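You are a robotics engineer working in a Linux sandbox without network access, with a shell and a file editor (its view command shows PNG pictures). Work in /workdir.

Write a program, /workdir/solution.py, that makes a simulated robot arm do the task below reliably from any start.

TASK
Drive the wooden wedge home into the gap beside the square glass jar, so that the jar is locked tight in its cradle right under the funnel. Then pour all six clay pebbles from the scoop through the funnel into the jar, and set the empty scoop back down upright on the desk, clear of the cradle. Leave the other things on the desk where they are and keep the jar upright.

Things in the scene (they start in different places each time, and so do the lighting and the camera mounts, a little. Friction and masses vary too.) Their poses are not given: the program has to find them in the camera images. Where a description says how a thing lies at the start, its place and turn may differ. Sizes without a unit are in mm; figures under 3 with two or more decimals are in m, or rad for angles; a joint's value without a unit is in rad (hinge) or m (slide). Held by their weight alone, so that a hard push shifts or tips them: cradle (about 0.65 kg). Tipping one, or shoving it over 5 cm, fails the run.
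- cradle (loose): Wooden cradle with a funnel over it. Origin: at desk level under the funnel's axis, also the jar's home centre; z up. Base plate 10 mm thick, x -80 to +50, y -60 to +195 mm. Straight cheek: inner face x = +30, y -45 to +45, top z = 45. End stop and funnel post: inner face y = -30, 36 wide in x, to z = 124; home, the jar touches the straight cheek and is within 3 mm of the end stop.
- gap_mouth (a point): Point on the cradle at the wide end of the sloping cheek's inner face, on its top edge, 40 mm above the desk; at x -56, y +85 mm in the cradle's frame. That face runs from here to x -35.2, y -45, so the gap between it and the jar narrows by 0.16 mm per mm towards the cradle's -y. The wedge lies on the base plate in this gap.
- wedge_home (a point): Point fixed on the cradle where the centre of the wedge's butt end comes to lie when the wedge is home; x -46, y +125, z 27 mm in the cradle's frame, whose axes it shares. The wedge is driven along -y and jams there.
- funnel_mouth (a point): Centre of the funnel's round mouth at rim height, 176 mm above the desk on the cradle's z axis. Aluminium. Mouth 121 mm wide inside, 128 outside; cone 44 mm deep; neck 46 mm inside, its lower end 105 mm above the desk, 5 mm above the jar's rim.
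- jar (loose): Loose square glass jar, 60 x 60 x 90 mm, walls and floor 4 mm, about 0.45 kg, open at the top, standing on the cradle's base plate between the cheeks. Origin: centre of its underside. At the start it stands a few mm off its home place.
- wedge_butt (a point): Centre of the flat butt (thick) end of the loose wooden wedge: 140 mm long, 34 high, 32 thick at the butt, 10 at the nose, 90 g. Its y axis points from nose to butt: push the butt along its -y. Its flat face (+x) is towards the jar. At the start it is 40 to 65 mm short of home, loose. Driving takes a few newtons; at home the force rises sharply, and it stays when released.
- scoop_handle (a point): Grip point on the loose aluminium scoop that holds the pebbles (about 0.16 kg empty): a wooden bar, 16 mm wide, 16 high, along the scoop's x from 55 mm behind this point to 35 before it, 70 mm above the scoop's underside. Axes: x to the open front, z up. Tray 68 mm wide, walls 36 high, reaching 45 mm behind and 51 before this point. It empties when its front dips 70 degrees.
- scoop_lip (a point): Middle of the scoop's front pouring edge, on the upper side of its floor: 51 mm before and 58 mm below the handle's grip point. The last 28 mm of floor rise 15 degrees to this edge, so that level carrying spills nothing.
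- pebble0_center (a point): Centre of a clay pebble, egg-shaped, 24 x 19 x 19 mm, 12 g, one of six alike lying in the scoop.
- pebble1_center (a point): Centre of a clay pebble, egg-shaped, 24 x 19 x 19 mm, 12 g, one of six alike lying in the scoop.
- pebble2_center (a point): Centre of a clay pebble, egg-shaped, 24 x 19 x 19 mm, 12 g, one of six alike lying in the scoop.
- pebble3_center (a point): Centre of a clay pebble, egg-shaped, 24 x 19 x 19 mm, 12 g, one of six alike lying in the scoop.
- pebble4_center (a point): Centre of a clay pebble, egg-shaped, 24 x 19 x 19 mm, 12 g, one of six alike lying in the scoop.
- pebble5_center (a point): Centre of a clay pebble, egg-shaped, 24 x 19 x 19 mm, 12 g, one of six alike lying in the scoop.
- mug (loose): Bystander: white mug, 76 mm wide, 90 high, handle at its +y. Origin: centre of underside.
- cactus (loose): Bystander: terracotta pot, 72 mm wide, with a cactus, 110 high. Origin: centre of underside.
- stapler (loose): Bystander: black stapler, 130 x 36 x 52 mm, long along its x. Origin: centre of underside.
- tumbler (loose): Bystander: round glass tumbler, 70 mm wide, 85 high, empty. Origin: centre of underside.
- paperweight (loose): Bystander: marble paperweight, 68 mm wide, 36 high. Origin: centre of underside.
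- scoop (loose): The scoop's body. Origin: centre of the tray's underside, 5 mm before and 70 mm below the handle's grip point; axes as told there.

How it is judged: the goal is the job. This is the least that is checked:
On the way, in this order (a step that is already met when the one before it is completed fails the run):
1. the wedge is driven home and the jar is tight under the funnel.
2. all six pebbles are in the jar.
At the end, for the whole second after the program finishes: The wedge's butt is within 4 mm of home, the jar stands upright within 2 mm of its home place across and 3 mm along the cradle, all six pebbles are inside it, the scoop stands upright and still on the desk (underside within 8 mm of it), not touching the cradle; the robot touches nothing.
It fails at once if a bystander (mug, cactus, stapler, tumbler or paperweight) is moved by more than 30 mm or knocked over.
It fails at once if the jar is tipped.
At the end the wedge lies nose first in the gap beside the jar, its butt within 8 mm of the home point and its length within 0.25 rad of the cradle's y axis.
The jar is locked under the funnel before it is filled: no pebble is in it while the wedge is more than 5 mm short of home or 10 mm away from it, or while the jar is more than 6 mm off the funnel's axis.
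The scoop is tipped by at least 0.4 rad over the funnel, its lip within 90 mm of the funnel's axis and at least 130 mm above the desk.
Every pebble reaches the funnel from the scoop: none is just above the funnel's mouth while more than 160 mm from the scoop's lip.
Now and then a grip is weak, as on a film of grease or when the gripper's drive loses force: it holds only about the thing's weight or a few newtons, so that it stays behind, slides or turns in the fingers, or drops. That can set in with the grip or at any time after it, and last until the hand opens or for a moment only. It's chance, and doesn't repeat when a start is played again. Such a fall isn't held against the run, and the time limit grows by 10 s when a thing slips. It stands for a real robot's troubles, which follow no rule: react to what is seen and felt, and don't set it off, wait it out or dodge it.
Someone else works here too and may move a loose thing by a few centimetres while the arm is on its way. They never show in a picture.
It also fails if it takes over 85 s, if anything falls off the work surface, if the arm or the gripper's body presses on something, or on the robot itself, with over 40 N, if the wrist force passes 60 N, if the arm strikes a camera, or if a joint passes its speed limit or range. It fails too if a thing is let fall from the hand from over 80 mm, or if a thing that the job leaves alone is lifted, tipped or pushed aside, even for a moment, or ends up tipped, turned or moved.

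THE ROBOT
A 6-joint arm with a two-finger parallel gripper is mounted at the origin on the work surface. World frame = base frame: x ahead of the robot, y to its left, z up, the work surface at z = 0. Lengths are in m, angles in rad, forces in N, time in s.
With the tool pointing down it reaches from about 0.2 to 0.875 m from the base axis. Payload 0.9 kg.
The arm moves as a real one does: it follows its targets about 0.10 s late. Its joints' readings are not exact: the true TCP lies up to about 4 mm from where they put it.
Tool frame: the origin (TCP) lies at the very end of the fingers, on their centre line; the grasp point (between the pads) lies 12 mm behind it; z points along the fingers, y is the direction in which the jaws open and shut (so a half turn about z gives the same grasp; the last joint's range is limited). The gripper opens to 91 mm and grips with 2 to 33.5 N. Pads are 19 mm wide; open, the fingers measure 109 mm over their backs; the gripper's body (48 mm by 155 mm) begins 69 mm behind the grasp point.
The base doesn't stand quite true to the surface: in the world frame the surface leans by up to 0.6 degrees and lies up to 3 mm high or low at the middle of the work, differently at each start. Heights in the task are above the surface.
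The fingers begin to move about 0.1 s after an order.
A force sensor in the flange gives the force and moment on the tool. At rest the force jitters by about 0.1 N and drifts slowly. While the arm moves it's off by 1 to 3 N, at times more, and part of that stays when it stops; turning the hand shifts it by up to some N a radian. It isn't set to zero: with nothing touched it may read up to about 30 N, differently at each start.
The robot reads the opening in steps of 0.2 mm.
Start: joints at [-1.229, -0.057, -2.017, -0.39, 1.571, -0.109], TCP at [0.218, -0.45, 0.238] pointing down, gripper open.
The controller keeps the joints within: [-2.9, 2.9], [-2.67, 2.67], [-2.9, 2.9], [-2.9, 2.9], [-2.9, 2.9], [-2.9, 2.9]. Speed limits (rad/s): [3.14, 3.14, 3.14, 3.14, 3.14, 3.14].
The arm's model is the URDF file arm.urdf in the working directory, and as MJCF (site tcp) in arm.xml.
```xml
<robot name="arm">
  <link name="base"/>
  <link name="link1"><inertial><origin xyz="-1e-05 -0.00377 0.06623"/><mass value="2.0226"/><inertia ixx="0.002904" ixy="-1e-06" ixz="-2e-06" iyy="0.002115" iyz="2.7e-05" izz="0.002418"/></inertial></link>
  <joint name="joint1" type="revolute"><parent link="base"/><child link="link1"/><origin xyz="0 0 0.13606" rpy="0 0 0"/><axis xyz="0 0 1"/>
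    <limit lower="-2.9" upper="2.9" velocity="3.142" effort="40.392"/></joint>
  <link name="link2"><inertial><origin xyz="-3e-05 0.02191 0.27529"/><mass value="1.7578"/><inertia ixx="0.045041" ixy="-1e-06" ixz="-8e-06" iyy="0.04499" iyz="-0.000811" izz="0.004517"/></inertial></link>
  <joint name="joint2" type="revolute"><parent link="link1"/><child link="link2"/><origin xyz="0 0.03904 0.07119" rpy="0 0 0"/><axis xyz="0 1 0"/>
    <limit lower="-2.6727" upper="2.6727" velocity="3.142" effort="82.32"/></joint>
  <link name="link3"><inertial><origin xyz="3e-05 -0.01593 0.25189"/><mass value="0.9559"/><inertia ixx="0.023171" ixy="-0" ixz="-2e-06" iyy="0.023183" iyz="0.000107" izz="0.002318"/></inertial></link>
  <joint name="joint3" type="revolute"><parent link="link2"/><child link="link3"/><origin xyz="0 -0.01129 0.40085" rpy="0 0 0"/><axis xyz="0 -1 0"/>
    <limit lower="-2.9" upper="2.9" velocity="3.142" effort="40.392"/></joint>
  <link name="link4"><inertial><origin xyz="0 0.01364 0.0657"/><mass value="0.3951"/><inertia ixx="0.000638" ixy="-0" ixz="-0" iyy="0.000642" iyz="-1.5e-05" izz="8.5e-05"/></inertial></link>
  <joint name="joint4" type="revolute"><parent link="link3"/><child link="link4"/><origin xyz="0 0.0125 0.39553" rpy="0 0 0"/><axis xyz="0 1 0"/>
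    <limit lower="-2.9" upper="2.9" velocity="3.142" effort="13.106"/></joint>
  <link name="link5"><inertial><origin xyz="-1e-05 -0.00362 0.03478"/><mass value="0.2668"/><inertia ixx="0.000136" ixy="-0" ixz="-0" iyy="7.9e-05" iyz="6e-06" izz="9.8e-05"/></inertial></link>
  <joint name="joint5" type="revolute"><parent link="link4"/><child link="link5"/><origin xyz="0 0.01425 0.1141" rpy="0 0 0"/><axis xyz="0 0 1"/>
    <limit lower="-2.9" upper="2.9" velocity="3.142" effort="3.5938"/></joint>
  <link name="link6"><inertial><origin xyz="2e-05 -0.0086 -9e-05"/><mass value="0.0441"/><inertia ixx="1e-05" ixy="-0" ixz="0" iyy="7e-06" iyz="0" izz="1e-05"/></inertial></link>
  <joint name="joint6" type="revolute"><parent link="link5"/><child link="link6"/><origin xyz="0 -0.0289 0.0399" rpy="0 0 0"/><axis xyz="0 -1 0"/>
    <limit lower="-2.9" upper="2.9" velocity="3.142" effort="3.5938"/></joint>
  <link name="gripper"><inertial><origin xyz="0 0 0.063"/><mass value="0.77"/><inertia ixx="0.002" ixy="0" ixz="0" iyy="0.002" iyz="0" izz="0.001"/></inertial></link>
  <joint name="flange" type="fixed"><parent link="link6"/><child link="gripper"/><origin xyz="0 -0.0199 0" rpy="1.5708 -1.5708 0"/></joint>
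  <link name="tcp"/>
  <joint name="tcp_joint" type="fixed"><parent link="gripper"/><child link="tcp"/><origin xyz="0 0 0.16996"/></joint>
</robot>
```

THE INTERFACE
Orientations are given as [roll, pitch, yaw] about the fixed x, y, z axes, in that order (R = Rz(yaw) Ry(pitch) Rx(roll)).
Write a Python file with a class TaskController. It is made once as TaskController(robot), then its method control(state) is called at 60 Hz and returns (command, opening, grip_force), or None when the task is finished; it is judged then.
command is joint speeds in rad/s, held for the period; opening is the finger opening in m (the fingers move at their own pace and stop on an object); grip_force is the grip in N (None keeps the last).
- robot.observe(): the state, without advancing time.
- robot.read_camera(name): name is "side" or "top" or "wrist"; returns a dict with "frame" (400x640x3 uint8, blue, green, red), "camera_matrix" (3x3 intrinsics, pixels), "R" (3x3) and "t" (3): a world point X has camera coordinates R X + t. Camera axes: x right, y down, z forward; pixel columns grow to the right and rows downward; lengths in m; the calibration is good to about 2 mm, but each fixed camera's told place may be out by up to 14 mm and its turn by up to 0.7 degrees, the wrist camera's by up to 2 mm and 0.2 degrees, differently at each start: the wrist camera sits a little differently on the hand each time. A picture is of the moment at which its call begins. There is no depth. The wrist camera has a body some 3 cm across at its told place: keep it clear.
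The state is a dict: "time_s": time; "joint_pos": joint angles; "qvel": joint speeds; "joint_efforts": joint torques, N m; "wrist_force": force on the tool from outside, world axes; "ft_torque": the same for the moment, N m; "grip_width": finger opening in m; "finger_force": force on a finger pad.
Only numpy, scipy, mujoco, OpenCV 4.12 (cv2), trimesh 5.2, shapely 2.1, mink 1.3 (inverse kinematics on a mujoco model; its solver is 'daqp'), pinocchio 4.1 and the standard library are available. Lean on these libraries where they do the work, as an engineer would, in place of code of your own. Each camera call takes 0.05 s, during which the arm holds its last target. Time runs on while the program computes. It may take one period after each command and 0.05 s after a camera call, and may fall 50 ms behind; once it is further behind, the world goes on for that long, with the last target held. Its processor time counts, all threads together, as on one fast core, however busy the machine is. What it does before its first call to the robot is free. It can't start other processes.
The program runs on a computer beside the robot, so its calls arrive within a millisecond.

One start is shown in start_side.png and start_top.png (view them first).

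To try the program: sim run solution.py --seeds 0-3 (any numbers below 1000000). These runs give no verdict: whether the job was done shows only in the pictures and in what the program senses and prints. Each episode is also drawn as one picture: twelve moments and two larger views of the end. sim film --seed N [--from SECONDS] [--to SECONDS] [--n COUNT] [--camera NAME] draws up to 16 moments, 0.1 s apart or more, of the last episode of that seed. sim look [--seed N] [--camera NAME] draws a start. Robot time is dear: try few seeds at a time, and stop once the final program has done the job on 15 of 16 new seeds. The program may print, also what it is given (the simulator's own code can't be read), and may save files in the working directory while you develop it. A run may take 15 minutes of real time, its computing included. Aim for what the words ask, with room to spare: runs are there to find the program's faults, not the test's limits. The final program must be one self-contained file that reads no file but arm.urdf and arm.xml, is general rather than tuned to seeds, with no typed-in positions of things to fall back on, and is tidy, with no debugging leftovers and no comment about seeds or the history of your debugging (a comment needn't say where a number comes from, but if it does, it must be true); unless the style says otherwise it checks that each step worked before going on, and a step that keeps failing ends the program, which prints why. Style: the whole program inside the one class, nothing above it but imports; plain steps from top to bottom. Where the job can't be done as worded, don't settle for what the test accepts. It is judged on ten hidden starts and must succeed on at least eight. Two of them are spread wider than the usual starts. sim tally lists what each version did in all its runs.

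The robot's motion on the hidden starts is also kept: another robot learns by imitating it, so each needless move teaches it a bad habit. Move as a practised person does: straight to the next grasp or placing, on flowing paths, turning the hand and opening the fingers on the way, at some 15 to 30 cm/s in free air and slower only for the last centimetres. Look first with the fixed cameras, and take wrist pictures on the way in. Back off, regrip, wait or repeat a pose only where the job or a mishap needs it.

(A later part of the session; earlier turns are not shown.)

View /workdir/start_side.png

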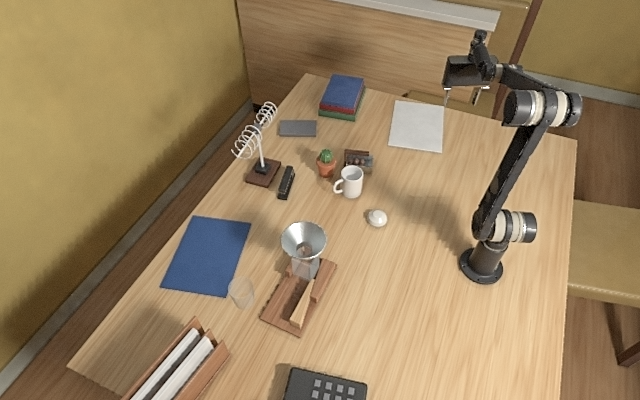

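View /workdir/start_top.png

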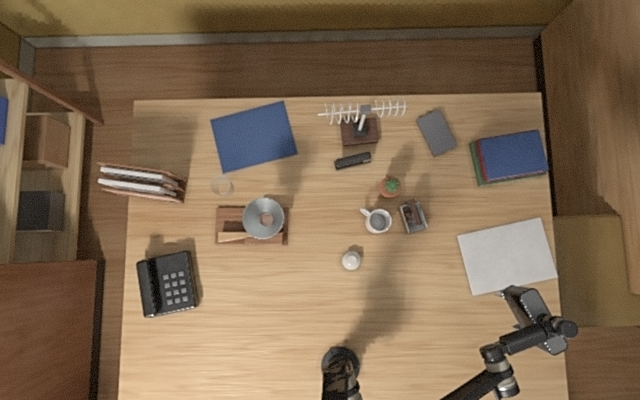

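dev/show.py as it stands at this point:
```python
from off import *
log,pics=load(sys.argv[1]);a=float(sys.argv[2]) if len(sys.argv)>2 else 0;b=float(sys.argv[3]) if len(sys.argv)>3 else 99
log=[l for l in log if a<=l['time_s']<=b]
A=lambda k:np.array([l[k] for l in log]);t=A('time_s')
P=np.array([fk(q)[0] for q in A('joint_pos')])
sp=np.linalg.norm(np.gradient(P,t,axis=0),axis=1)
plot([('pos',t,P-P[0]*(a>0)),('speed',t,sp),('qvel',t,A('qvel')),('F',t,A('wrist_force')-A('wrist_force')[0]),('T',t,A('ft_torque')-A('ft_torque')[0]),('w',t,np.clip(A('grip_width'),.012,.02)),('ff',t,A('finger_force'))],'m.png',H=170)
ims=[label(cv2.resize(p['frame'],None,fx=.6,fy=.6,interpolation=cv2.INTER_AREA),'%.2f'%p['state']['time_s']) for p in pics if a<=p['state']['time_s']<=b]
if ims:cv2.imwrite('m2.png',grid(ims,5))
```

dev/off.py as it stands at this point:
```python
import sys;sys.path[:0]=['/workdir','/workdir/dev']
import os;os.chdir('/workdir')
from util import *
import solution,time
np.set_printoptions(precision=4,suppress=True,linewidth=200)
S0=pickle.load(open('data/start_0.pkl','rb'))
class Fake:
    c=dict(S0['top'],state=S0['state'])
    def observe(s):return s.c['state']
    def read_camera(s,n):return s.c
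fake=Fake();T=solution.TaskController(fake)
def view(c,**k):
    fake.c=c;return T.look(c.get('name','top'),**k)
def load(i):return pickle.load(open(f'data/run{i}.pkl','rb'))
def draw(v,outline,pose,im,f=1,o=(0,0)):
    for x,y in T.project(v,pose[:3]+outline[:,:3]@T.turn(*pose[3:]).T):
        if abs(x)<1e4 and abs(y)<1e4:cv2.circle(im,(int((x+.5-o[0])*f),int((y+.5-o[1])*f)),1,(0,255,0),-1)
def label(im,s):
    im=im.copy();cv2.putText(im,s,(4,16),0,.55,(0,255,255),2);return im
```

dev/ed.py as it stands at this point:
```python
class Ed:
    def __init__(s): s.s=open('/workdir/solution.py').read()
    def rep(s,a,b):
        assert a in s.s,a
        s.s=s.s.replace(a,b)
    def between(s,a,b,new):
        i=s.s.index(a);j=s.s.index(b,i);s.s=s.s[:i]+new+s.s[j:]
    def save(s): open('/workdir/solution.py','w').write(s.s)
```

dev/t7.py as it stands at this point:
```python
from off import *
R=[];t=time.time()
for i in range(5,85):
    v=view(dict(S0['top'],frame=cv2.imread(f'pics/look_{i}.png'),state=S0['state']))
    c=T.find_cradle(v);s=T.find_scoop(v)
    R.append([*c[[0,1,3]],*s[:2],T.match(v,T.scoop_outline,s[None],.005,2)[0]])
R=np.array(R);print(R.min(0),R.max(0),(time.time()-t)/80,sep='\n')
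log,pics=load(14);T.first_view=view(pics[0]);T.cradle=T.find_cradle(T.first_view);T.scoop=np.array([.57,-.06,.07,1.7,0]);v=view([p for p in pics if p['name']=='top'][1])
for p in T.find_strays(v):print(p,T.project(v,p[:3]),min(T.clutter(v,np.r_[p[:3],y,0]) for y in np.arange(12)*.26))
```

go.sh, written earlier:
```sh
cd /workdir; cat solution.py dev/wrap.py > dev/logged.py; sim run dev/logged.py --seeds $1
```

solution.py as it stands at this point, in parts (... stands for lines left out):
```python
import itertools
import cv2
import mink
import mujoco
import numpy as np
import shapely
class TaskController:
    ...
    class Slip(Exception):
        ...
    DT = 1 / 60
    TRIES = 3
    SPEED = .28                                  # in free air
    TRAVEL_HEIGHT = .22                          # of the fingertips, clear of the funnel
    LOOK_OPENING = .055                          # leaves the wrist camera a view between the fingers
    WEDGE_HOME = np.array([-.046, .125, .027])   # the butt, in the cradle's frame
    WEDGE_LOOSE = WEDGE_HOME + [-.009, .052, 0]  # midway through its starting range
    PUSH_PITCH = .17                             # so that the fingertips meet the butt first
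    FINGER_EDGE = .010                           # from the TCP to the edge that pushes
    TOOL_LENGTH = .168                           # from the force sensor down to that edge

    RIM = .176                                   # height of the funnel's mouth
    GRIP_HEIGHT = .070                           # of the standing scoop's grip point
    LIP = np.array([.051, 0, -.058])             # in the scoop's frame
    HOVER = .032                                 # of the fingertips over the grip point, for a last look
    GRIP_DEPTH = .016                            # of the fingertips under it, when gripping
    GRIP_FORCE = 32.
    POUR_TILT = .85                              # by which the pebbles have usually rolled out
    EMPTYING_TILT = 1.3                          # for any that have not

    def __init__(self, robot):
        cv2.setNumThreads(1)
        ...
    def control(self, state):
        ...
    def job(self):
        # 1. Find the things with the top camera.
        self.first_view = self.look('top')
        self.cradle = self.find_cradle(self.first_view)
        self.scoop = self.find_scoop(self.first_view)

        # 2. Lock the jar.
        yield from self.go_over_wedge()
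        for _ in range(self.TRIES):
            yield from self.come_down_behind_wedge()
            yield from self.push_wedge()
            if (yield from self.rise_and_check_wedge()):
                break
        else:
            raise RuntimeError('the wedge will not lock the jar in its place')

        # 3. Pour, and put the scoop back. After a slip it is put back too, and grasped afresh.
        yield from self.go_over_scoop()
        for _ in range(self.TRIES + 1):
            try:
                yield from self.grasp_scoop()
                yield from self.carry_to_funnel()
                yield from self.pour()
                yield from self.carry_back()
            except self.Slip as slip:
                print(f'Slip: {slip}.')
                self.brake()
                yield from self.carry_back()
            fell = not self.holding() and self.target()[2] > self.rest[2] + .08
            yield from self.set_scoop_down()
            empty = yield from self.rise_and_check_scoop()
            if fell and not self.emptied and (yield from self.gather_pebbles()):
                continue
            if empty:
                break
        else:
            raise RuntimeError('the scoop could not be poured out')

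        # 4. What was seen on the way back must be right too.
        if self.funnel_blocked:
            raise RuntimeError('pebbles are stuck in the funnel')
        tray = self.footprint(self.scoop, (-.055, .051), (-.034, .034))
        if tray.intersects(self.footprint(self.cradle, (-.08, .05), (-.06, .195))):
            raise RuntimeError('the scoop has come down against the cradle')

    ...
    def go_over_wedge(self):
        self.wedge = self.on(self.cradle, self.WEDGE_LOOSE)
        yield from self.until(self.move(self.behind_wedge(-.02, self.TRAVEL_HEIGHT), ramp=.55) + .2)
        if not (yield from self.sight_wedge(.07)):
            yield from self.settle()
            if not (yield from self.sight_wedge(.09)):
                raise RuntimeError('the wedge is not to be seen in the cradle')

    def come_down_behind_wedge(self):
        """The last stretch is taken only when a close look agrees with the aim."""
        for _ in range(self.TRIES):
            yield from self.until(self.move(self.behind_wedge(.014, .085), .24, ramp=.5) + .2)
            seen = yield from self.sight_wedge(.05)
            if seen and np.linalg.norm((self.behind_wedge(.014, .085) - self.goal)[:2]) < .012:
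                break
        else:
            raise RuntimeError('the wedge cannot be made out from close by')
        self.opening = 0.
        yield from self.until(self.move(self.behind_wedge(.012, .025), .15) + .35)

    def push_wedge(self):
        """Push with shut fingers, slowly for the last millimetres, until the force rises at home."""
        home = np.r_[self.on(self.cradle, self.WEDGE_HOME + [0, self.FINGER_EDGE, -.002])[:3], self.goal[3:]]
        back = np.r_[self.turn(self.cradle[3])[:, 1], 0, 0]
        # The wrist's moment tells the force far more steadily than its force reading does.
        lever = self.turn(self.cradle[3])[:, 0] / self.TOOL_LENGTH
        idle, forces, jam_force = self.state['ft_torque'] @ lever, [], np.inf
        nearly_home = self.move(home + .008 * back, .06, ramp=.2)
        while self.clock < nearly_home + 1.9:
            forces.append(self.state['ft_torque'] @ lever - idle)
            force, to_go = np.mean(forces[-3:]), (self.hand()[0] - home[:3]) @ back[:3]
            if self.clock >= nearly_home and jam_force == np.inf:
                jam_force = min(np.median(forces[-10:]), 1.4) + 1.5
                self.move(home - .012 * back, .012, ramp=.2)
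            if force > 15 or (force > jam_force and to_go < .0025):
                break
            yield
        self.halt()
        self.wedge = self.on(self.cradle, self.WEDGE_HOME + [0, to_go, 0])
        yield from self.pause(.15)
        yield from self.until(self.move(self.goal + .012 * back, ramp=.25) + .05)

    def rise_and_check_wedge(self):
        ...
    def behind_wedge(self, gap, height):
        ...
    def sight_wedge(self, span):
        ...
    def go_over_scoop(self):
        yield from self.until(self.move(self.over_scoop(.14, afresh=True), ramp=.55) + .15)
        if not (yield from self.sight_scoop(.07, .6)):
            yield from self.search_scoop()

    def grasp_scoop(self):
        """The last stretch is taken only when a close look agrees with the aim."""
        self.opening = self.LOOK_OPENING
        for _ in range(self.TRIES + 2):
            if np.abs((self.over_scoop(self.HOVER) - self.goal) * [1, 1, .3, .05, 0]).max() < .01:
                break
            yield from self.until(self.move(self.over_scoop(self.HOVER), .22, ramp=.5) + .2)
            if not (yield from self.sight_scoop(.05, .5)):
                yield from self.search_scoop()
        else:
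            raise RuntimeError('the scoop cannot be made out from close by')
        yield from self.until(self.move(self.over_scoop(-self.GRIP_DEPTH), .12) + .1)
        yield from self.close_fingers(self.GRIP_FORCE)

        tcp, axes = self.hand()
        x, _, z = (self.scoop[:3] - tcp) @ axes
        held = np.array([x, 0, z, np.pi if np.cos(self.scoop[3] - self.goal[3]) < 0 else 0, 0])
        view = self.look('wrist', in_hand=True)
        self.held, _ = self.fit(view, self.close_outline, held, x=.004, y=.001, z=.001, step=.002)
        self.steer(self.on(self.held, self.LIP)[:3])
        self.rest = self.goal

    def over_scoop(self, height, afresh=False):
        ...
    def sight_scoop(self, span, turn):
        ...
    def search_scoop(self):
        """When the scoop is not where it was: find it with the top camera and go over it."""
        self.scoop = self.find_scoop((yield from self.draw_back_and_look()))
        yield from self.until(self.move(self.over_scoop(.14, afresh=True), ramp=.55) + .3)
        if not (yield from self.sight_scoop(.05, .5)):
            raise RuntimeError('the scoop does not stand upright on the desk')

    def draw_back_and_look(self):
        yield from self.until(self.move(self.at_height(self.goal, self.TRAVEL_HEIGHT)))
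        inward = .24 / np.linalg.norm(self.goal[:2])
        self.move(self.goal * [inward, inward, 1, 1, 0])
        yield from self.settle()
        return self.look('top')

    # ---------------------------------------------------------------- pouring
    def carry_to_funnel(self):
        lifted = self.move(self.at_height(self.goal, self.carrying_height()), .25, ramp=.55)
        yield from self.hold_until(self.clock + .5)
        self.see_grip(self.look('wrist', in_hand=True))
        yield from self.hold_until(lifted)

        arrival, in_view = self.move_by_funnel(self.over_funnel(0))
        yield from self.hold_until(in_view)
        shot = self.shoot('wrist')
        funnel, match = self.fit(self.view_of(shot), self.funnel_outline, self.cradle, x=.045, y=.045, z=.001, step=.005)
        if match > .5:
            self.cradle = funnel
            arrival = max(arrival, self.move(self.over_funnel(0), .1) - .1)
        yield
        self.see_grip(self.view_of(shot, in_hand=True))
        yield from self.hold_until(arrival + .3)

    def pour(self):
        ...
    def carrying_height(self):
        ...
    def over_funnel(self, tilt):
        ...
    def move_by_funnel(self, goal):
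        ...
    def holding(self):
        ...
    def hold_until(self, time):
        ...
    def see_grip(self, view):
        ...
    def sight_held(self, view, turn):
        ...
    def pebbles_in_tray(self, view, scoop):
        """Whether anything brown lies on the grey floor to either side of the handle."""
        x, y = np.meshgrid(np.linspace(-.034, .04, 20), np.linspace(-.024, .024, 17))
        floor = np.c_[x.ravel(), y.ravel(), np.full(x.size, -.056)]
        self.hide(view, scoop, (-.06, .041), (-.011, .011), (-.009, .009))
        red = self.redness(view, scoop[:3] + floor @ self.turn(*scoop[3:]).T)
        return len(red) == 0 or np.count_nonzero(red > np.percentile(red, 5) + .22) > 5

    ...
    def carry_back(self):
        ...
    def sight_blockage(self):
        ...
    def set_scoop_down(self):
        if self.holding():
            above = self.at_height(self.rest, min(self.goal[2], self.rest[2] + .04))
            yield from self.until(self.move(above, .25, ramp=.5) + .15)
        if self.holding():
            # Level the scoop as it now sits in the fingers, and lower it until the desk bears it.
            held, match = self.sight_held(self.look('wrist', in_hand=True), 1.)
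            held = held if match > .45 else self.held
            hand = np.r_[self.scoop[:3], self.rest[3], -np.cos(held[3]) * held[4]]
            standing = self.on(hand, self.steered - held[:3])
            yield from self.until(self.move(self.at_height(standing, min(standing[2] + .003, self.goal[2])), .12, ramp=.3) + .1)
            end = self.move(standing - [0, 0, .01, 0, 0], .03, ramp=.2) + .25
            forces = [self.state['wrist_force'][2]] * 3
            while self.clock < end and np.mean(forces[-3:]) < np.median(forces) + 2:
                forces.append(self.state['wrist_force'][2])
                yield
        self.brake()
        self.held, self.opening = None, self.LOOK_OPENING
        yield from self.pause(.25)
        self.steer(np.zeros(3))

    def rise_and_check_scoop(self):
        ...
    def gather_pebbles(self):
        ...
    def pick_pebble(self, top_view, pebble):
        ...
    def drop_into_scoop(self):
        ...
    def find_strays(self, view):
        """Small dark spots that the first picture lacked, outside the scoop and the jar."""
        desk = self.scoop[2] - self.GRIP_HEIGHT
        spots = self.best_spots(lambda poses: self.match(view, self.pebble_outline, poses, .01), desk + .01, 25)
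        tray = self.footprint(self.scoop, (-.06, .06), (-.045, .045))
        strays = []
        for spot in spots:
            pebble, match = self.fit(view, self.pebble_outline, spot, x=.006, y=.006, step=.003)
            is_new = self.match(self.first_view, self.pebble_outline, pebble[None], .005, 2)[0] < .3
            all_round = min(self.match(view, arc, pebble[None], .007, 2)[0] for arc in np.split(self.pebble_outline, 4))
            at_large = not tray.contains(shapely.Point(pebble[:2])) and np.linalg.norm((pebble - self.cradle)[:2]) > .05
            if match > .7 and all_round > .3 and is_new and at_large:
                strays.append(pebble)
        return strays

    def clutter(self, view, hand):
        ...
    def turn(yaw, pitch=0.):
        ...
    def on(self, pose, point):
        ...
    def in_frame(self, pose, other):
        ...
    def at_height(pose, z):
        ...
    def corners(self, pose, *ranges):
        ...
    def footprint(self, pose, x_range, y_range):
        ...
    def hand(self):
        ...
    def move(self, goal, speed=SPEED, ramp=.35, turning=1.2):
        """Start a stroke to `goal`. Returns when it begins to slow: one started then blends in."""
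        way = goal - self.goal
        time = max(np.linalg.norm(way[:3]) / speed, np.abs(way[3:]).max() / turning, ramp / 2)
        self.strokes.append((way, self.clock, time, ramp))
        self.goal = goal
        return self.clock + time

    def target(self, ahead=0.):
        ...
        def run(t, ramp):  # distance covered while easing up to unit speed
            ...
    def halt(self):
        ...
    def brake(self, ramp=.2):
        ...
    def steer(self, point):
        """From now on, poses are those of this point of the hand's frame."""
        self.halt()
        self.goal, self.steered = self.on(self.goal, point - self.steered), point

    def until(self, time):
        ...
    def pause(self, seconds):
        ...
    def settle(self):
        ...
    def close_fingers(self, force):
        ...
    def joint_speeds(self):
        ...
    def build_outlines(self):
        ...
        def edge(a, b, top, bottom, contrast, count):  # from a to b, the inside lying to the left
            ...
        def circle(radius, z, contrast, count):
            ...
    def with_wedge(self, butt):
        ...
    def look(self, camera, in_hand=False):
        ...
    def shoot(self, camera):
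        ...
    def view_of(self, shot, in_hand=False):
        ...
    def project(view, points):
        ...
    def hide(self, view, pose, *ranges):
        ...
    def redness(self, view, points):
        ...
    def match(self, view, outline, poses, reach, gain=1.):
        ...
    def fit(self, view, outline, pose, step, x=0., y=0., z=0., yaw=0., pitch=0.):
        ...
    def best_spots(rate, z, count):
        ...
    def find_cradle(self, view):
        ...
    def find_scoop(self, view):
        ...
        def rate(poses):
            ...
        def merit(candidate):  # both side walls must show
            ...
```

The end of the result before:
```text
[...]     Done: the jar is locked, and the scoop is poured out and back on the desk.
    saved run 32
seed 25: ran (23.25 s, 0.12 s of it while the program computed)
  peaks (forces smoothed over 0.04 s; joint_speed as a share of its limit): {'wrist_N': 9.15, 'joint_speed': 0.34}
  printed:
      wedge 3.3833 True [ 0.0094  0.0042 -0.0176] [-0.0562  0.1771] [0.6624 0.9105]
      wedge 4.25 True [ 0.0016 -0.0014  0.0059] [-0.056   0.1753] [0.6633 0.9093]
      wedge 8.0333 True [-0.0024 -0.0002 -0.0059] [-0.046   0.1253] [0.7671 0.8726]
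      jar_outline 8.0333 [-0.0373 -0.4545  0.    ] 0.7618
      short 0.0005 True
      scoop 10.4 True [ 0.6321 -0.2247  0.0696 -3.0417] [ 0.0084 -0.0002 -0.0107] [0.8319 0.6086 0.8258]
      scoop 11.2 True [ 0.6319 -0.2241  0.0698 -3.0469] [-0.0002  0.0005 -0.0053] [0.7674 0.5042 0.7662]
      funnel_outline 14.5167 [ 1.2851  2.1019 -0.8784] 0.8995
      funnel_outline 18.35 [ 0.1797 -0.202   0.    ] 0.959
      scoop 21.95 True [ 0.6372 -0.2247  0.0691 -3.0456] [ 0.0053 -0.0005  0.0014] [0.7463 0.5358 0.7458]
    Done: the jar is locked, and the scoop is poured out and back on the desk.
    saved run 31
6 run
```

```bash
cd /workdir/dev; python show.py 30; cat > fin.py <<'E'
from off import *
ims=[]
for r in sys.argv[1:]:
    log,pics=load(r);W=[p for p in pics if p['name']=='wrist']
    ims.append(np.vstack([label(W[2]['frame'][160:380,250:470],r),cv2.resize(W[-3]['frame'][:300,170:470],(220,220),interpolation=cv2.INTER_AREA),cv2.resize(W[-1]['frame'][80:380,190:490],(220,220),interpolation=cv2.INTER_AREA)]))
cv2.imwrite('m2.png',up(grid(ims,6),1.4))
E
python fin.py 27 28 29 30 31 32
```

View /workdir/m.png

View /workdir/m2.png

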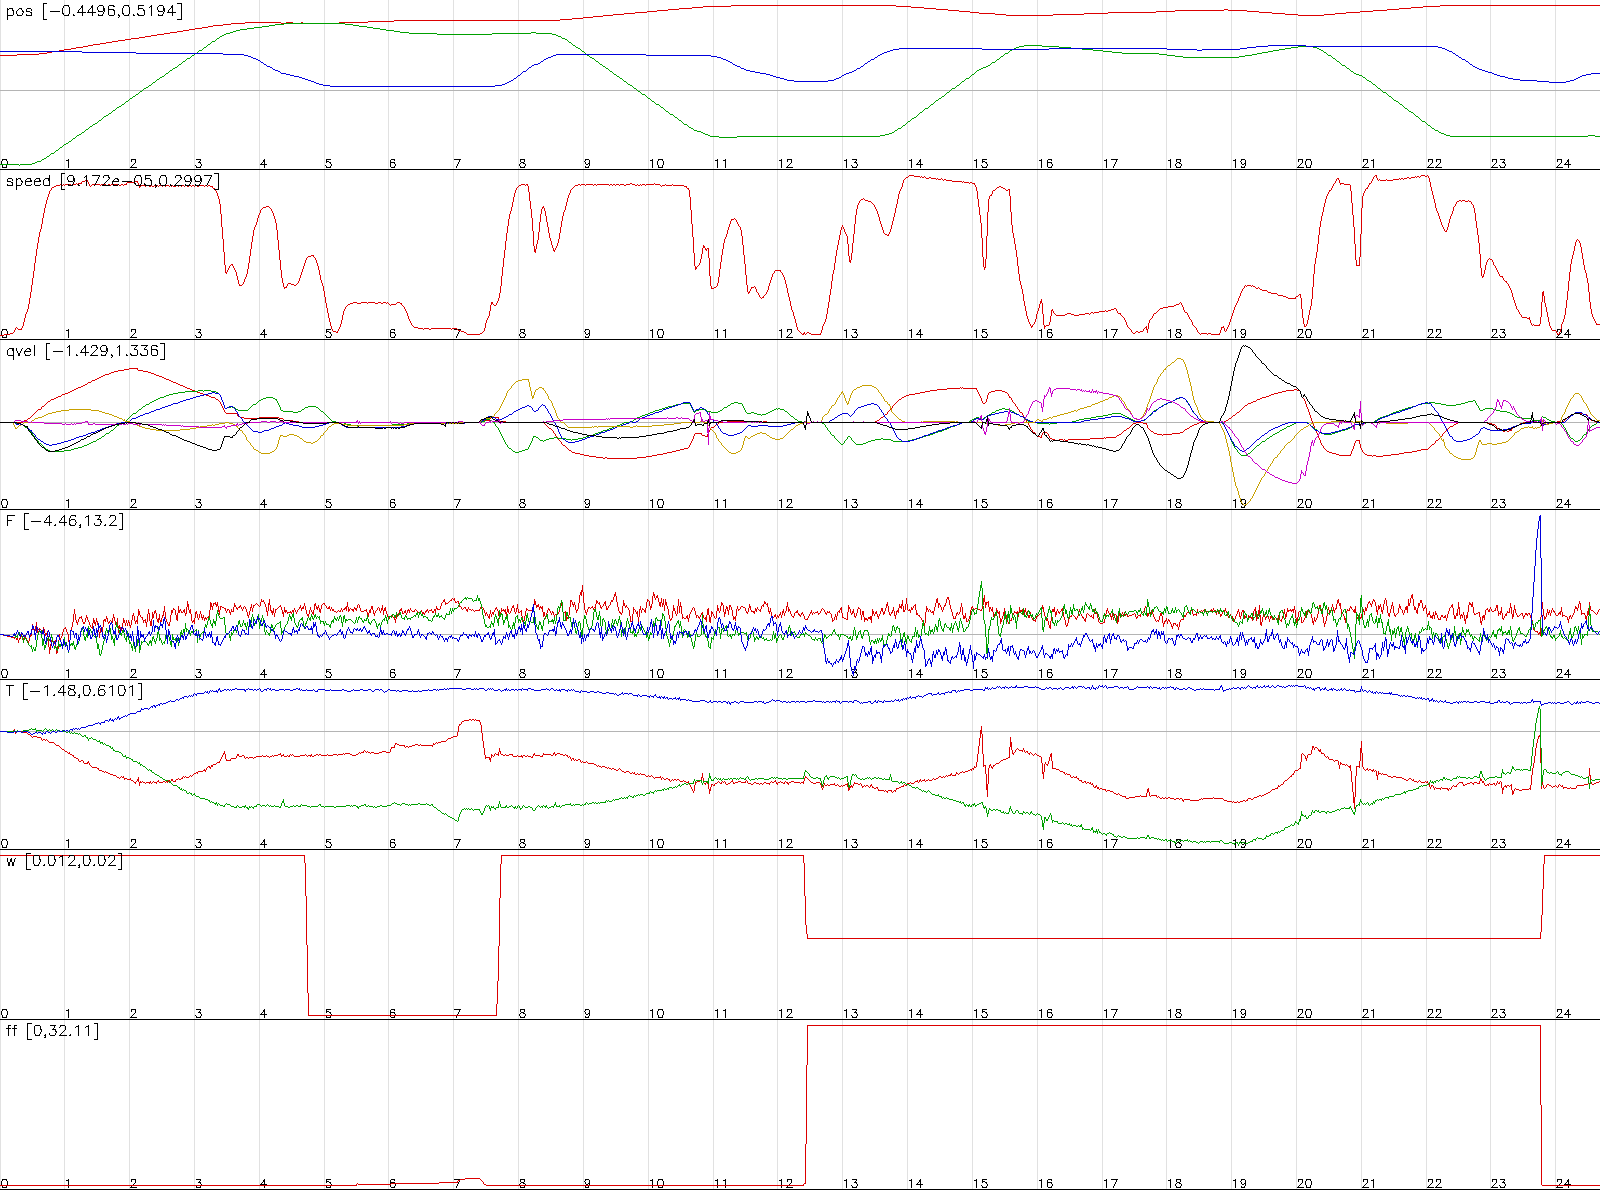

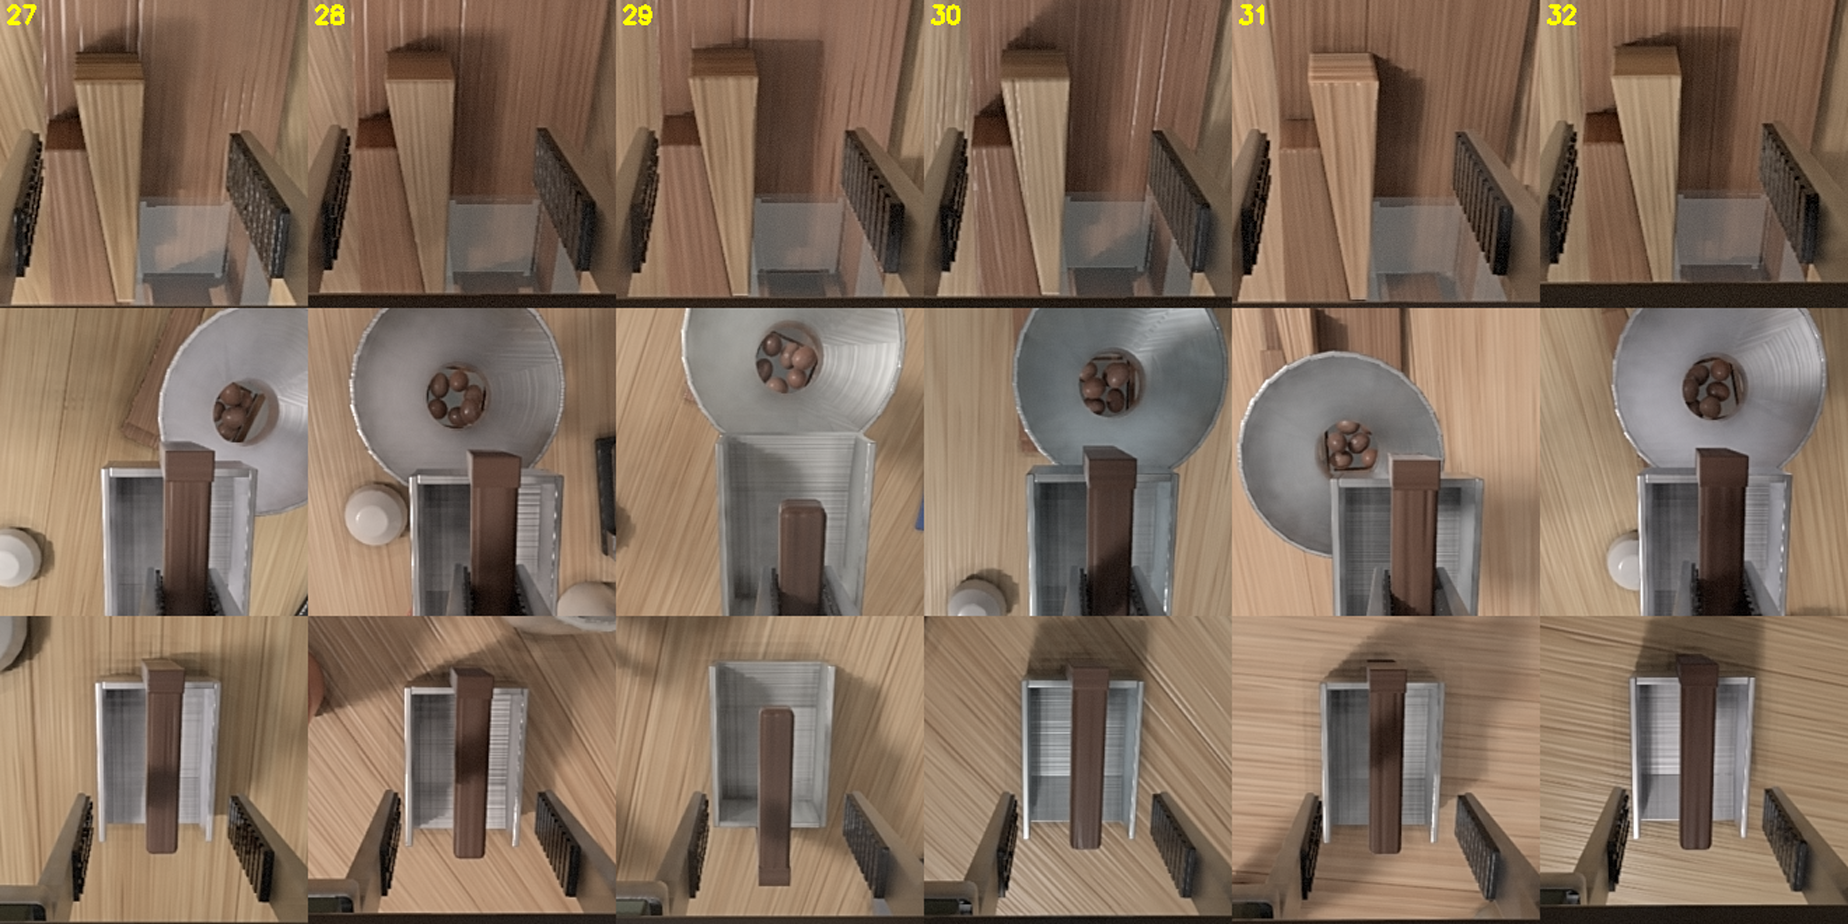

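```bash
cd /workdir/dev; cat > tr.py <<'E'
from off import *
ims=[]
for r in (23,24,26,27,28,30,31,32,29):
    log,pics=load(r);W=[p for p in pics if p['name']=='wrist']
    p=max(W,key=lambda p:fk(p['state']['joint_pos'])[1][2,2]);T.held=h=np.array([0,0,.014,np.pi*(r!=29),0]);v=view(p,in_hand=True)
    x, y = np.meshgrid(np.linspace(-.034, .04, 20), np.linspace(-.024, .024, 17));fl=np.c_[x.ravel(), y.ravel(), np.full(x.size, -.056)]
    T.hide(v,h,(-.06, .041), (-.011, .011), (-.009, .009));red=T.redness(v,h[:3]+fl@T.turn(*h[3:]).T);print(r,len(red),np.percentile(red,[5,50,80,90,98]))
    im=p['frame'].copy();im[cv2.Canny(v['hidden']*255,100,200)>0]=(0,255,255);ims.append(label(up(im[110:380,240:440],1.8),str(r)))
cv2.imwrite('m.png',grid(ims,5))
E
python tr.py
```

View /workdir/m.png

```text
23 71 [0.0931 0.1366 0.1697 0.1919 0.2017]
24 71 [0.1062 0.1638 0.2002 0.2266 0.2688]
26 71 [-0.0064  0.0222  0.0622  0.0904  0.1026]
27 71 [0.0392 0.0627 0.103  0.1372 0.1544]
28 71 [0.0922 0.1103 0.2021 0.2409 0.2811]
30 71 [-0.0565 -0.0004  0.0783  0.124   0.1685]
31 71 [0.0183 0.0357 0.0476 0.0568 0.0769]
32 71 [0.0135 0.0434 0.0838 0.1067 0.12  ]
29 112 [0.0331 0.0465 0.0624 0.0717 0.0792]
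```

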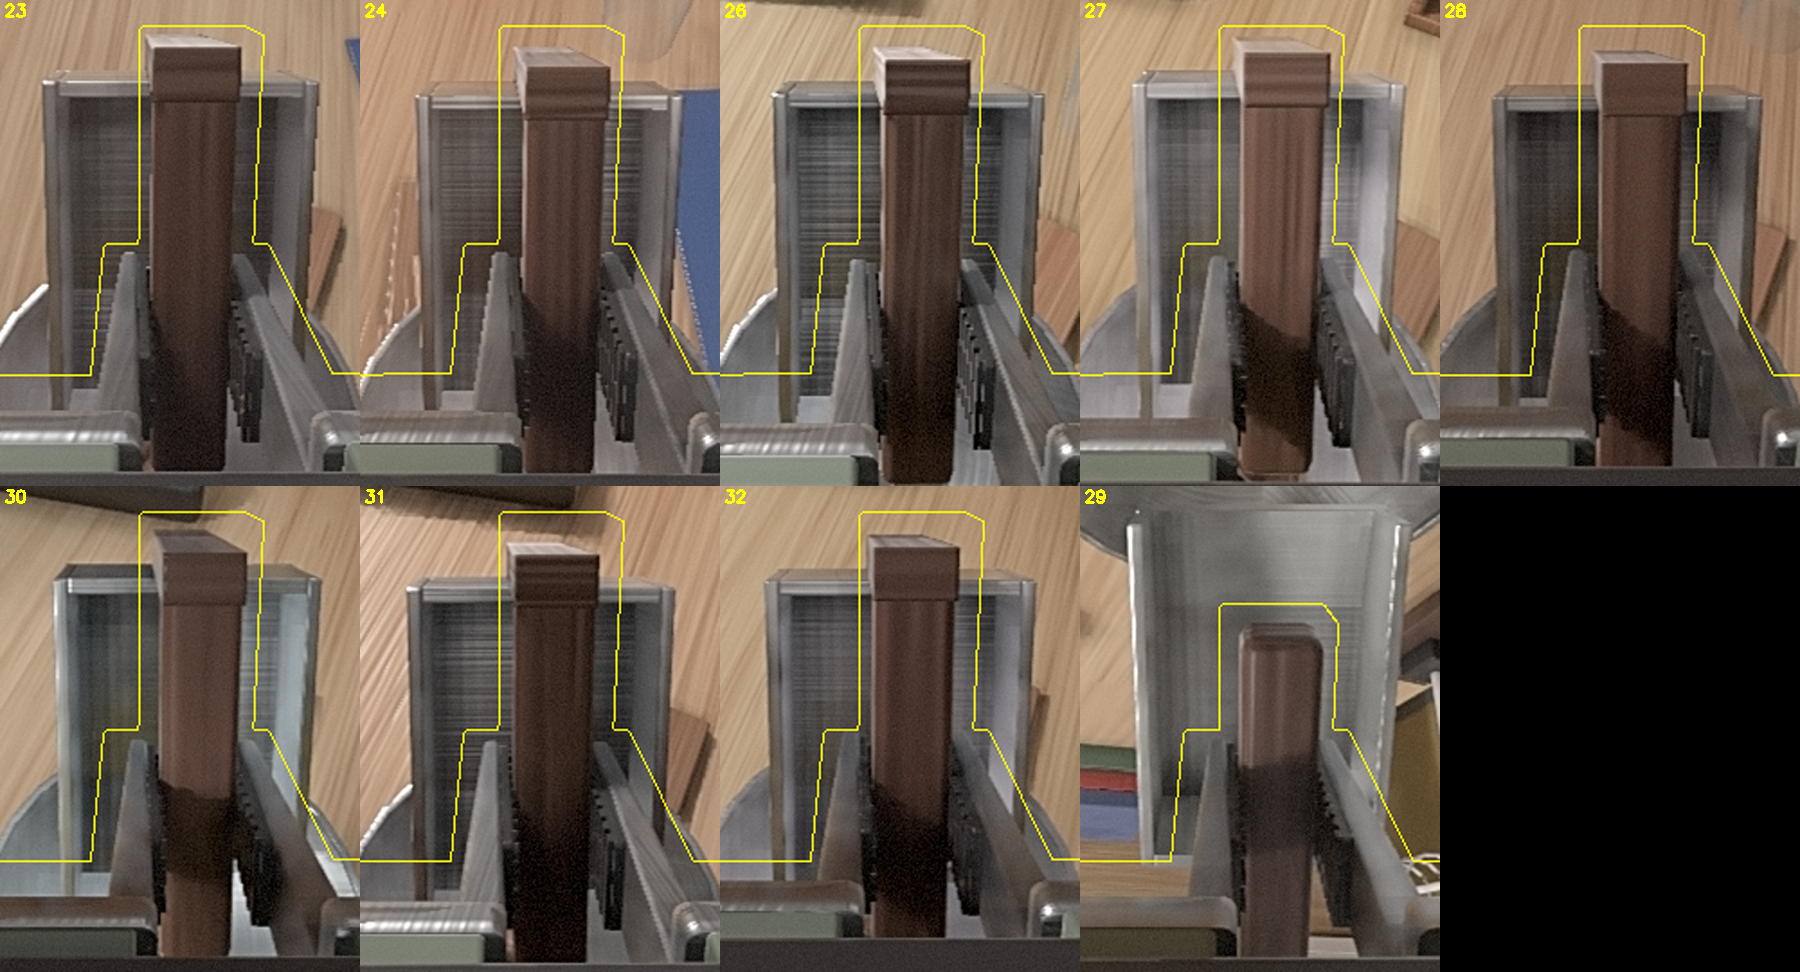

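```bash
cd /workdir/dev; python - <<'E'
from ed import *
e=Ed()
e.rep("np.percentile(red, 5) + .22","np.percentile(red, 5) + .26")
e.rep('''        """Start a stroke to `goal`. Returns when it begins to slow: one started then blends in."""''','''        """Start a stroke to `goal`. Returns when the last stroke begins to slow: one started then blends in."""''')
e.rep("        return self.clock + time\n","        return max(start + time for _, start, time, _ in self.strokes)\n")
e.rep("arrival = max(arrival, self.move(self.over_funnel(0), .1) - .1)","arrival = self.move(self.over_funnel(0), .1)")
e.between("        yield from self.until(self.move(self.behind_wedge(-.02","            if not (yield from self.sight_wedge(.09",'''        yield from self.until(self.move(self.behind_wedge(-.02, self.TRAVEL_HEIGHT), ramp=.55))
        self.move(self.behind_wedge(.014, .085), .24, ramp=.55)
        yield from self.pause(.2)
        if not (yield from self.sight_wedge(.07)):
            self.brake()
            self.move(self.behind_wedge(-.02, self.TRAVEL_HEIGHT))
            yield from self.settle()
''')
e.rep("self.behind_wedge(.014, .085), .24, ramp=.5) + .2)","self.behind_wedge(.014, .085), .24) + .2)")
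e.rep('''        yield from self.until(self.move(self.over_scoop(.14, afresh=True), ramp=.55) + .15)
''','''        yield from self.until(self.move(self.over_scoop(.15, afresh=True), ramp=.55))
        self.move(self.over_scoop(self.HOVER), .22, ramp=.55)
        yield from self.pause(.15)
''')
e.between("        for _ in range(self.TRIES + 2):","        else:\n            raise RuntimeError('the scoop cannot",'''        for _ in range(self.TRIES + 2):
            aimed = np.abs((self.over_scoop(self.HOVER) - self.goal) * [1, 1, 1, .05, 0]).max() < .01
            if aimed and self.last_view['eye'][2] < self.scoop[2] + .235:
                break
            yield from self.until(self.move(self.over_scoop(self.HOVER), .22) + .2)
            if not (yield from self.sight_scoop(.05, .5)):
                yield from self.search_scoop()
''')
e.rep("self.scoop[2] + .235:","self.scoop[2] + self.CLOSE_LOOK:")
e.rep("    GRIP_DEPTH =","    CLOSE_LOOK = .235                            # the camera's greatest height over it for that look\n    GRIP_DEPTH =")
e.rep("    def draw_back_and_look(self):\n","    def draw_back_and_look(self):\n        self.brake()\n")
e.rep("                yield\n        self.brake()\n        self.held,","                yield\n            self.halt()\n        self.brake()\n        self.held,")
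e.rep("standing - [0, 0, .01, 0, 0], .03,","standing - [0, 0, .01, 0, 0], .025,")
e.rep("            if match > .7 and all_round > .3 and is_new and at_large:","            brown = self.redness(view, pebble[None, :3]).sum() > np.median(view['cues'][..., 1]) - .15\n            if match > .7 and all_round > .3 and brown and is_new and at_large:")
e.rep("Small dark spots that","Small dark brown spots that")
e.save()
E
python t7.py | tail -n +4; cd ..; F='grep -vE "_outline|wedge|short"'; sh dev/go.sh 26 "(0.0,0,.45,1)" | grep -vE "_outline|wedge|short"; sh dev/go.sh 27 "(1.3,2,9,1)" | grep -vE "_outline|wedge|short";  sh dev/go.sh 4 "(0.75,0,.25,1)" | grep -vE "_outline|wedge|short"
```

```text
[ 0.4447 -0.2779  0.01    0.      0.    ] [410.5009 232.9998] 0.0
[ 0.3077 -0.327   0.01    0.      0.    ] [427.1929 272.7188] 0.0
[ 0.5387 -0.174   0.01    0.      0.    ] [379.4183 206.8687] 0.0
[ 0.3119 -0.0072  0.01    0.      0.    ] [333.8105 273.5327] 0.14285714285714285
[ 0.6054 -0.4137  0.01    0.      0.    ] [445.9754 186.9221] 0.0
[ 0.6259 -0.14    0.01    0.      0.    ] [368.6964 182.7235] 0.06722689075630252
seed 26: ran (26.21 s, 0.09 s of it while the program computed)
  peaks (forces smoothed over 0.04 s; joint_speed as a share of its limit): {'wrist_N': 6.25, 'joint_speed': 0.34}
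  printed:
      scoop 9.9583 True [ 0.5236 -0.4206  0.0744  2.0562] [ 0.0181 -0.0097 -0.0787] [0.563  0.4657 0.5655]
      scoop 10.6083 True [ 0.5266 -0.4158  0.0684  2.1075] [0.003  0.0048 0.0513] [0.6671 0.4744 0.7284]
    Slip: the scoop has shifted in the fingers.
      scoop 13.475 True [ 0.5278 -0.4148  0.0691  2.1032] [ 0.0011  0.001  -0.0042] [0.7847 0.5391 0.785 ]
      scoop 24.9083 True [ 0.5327 -0.4156  0.069   2.1064] [ 0.005  -0.0008  0.0032] [0.7252 0.5059 0.7255]
    Done: the jar is locked, and the scoop is poured out and back on the desk.
    saved run 33
1 run
seed 27: ran (34.52 s, 0.1 s of it while the program computed)
  peaks (forces smoothed over 0.04 s; joint_speed as a share of its limit): {'wrist_N': 6.53, 'joint_speed': 0.35}
  printed:
      scoop 9.3667 True [ 0.6469 -0.1604  0.0725  1.2384] [-0.0051  0.0075  0.011 ] [0.7417 0.4497 0.7347]
      scoop 10.0167 True [ 0.6471 -0.1604  0.0725  1.2384] [0.0002 0.     0.    ] [0.7141 0.4484 0.7141]
    Slip: the scoop has shifted in the fingers.
      scoop 19.7833 True [ 0.6512 -0.1621  0.072   1.2386] [ 0.0041 -0.0017  0.0002] [0.7032 0.4679 0.7051]
    Slip: the grip has lost its force.
      scoop 23.2833 True [ 0.6538 -0.1626  0.0722  1.2426] [ 0.0026 -0.0005  0.004 ] [0.6589 0.4025 0.6534]
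      scoop 33.2167 True [ 0.6575 -0.1644  0.072   1.2509] [ 0.0037 -0.0018  0.0083] [0.7694 0.5524 0.7696]
    Done: the jar is locked, and the scoop is poured out and back on the desk.
    saved run 34
1 run
seed 4: ran (16.45 s, 0.2 s of it while the program computed)
  peaks (forces smoothed over 0.04 s; joint_speed as a share of its limit): {'wrist_N': 3.17, 'joint_speed': 0.41}
  printed:
      scoop 9.4917 True [ 0.5463 -0.1166  0.0743  2.3216] [ 0.0074 -0.0041 -0.001 ] [0.7638 0.4722 0.7805]
      scoop 10.1417 True [ 0.5467 -0.1164  0.0743  2.3296] [0.0005 0.0002 0.008 ] [0.7273 0.5042 0.7271]
    Slip: the scoop is not between the fingers.
      scoop 13.2583 True [ 0.544  -0.1153  0.0741  2.3959] [-0.0028  0.001   0.0663] [0.792  0.5856 0.7882]
      strays 14.9917 [[0.6053 0.0472 0.0141 0.     0.    ]
     [0.2713 0.021  0.0141 0.     0.    ]]
    Stopped: a spilt pebble lies where the hand has no room.
    saved run 35
1 run
```

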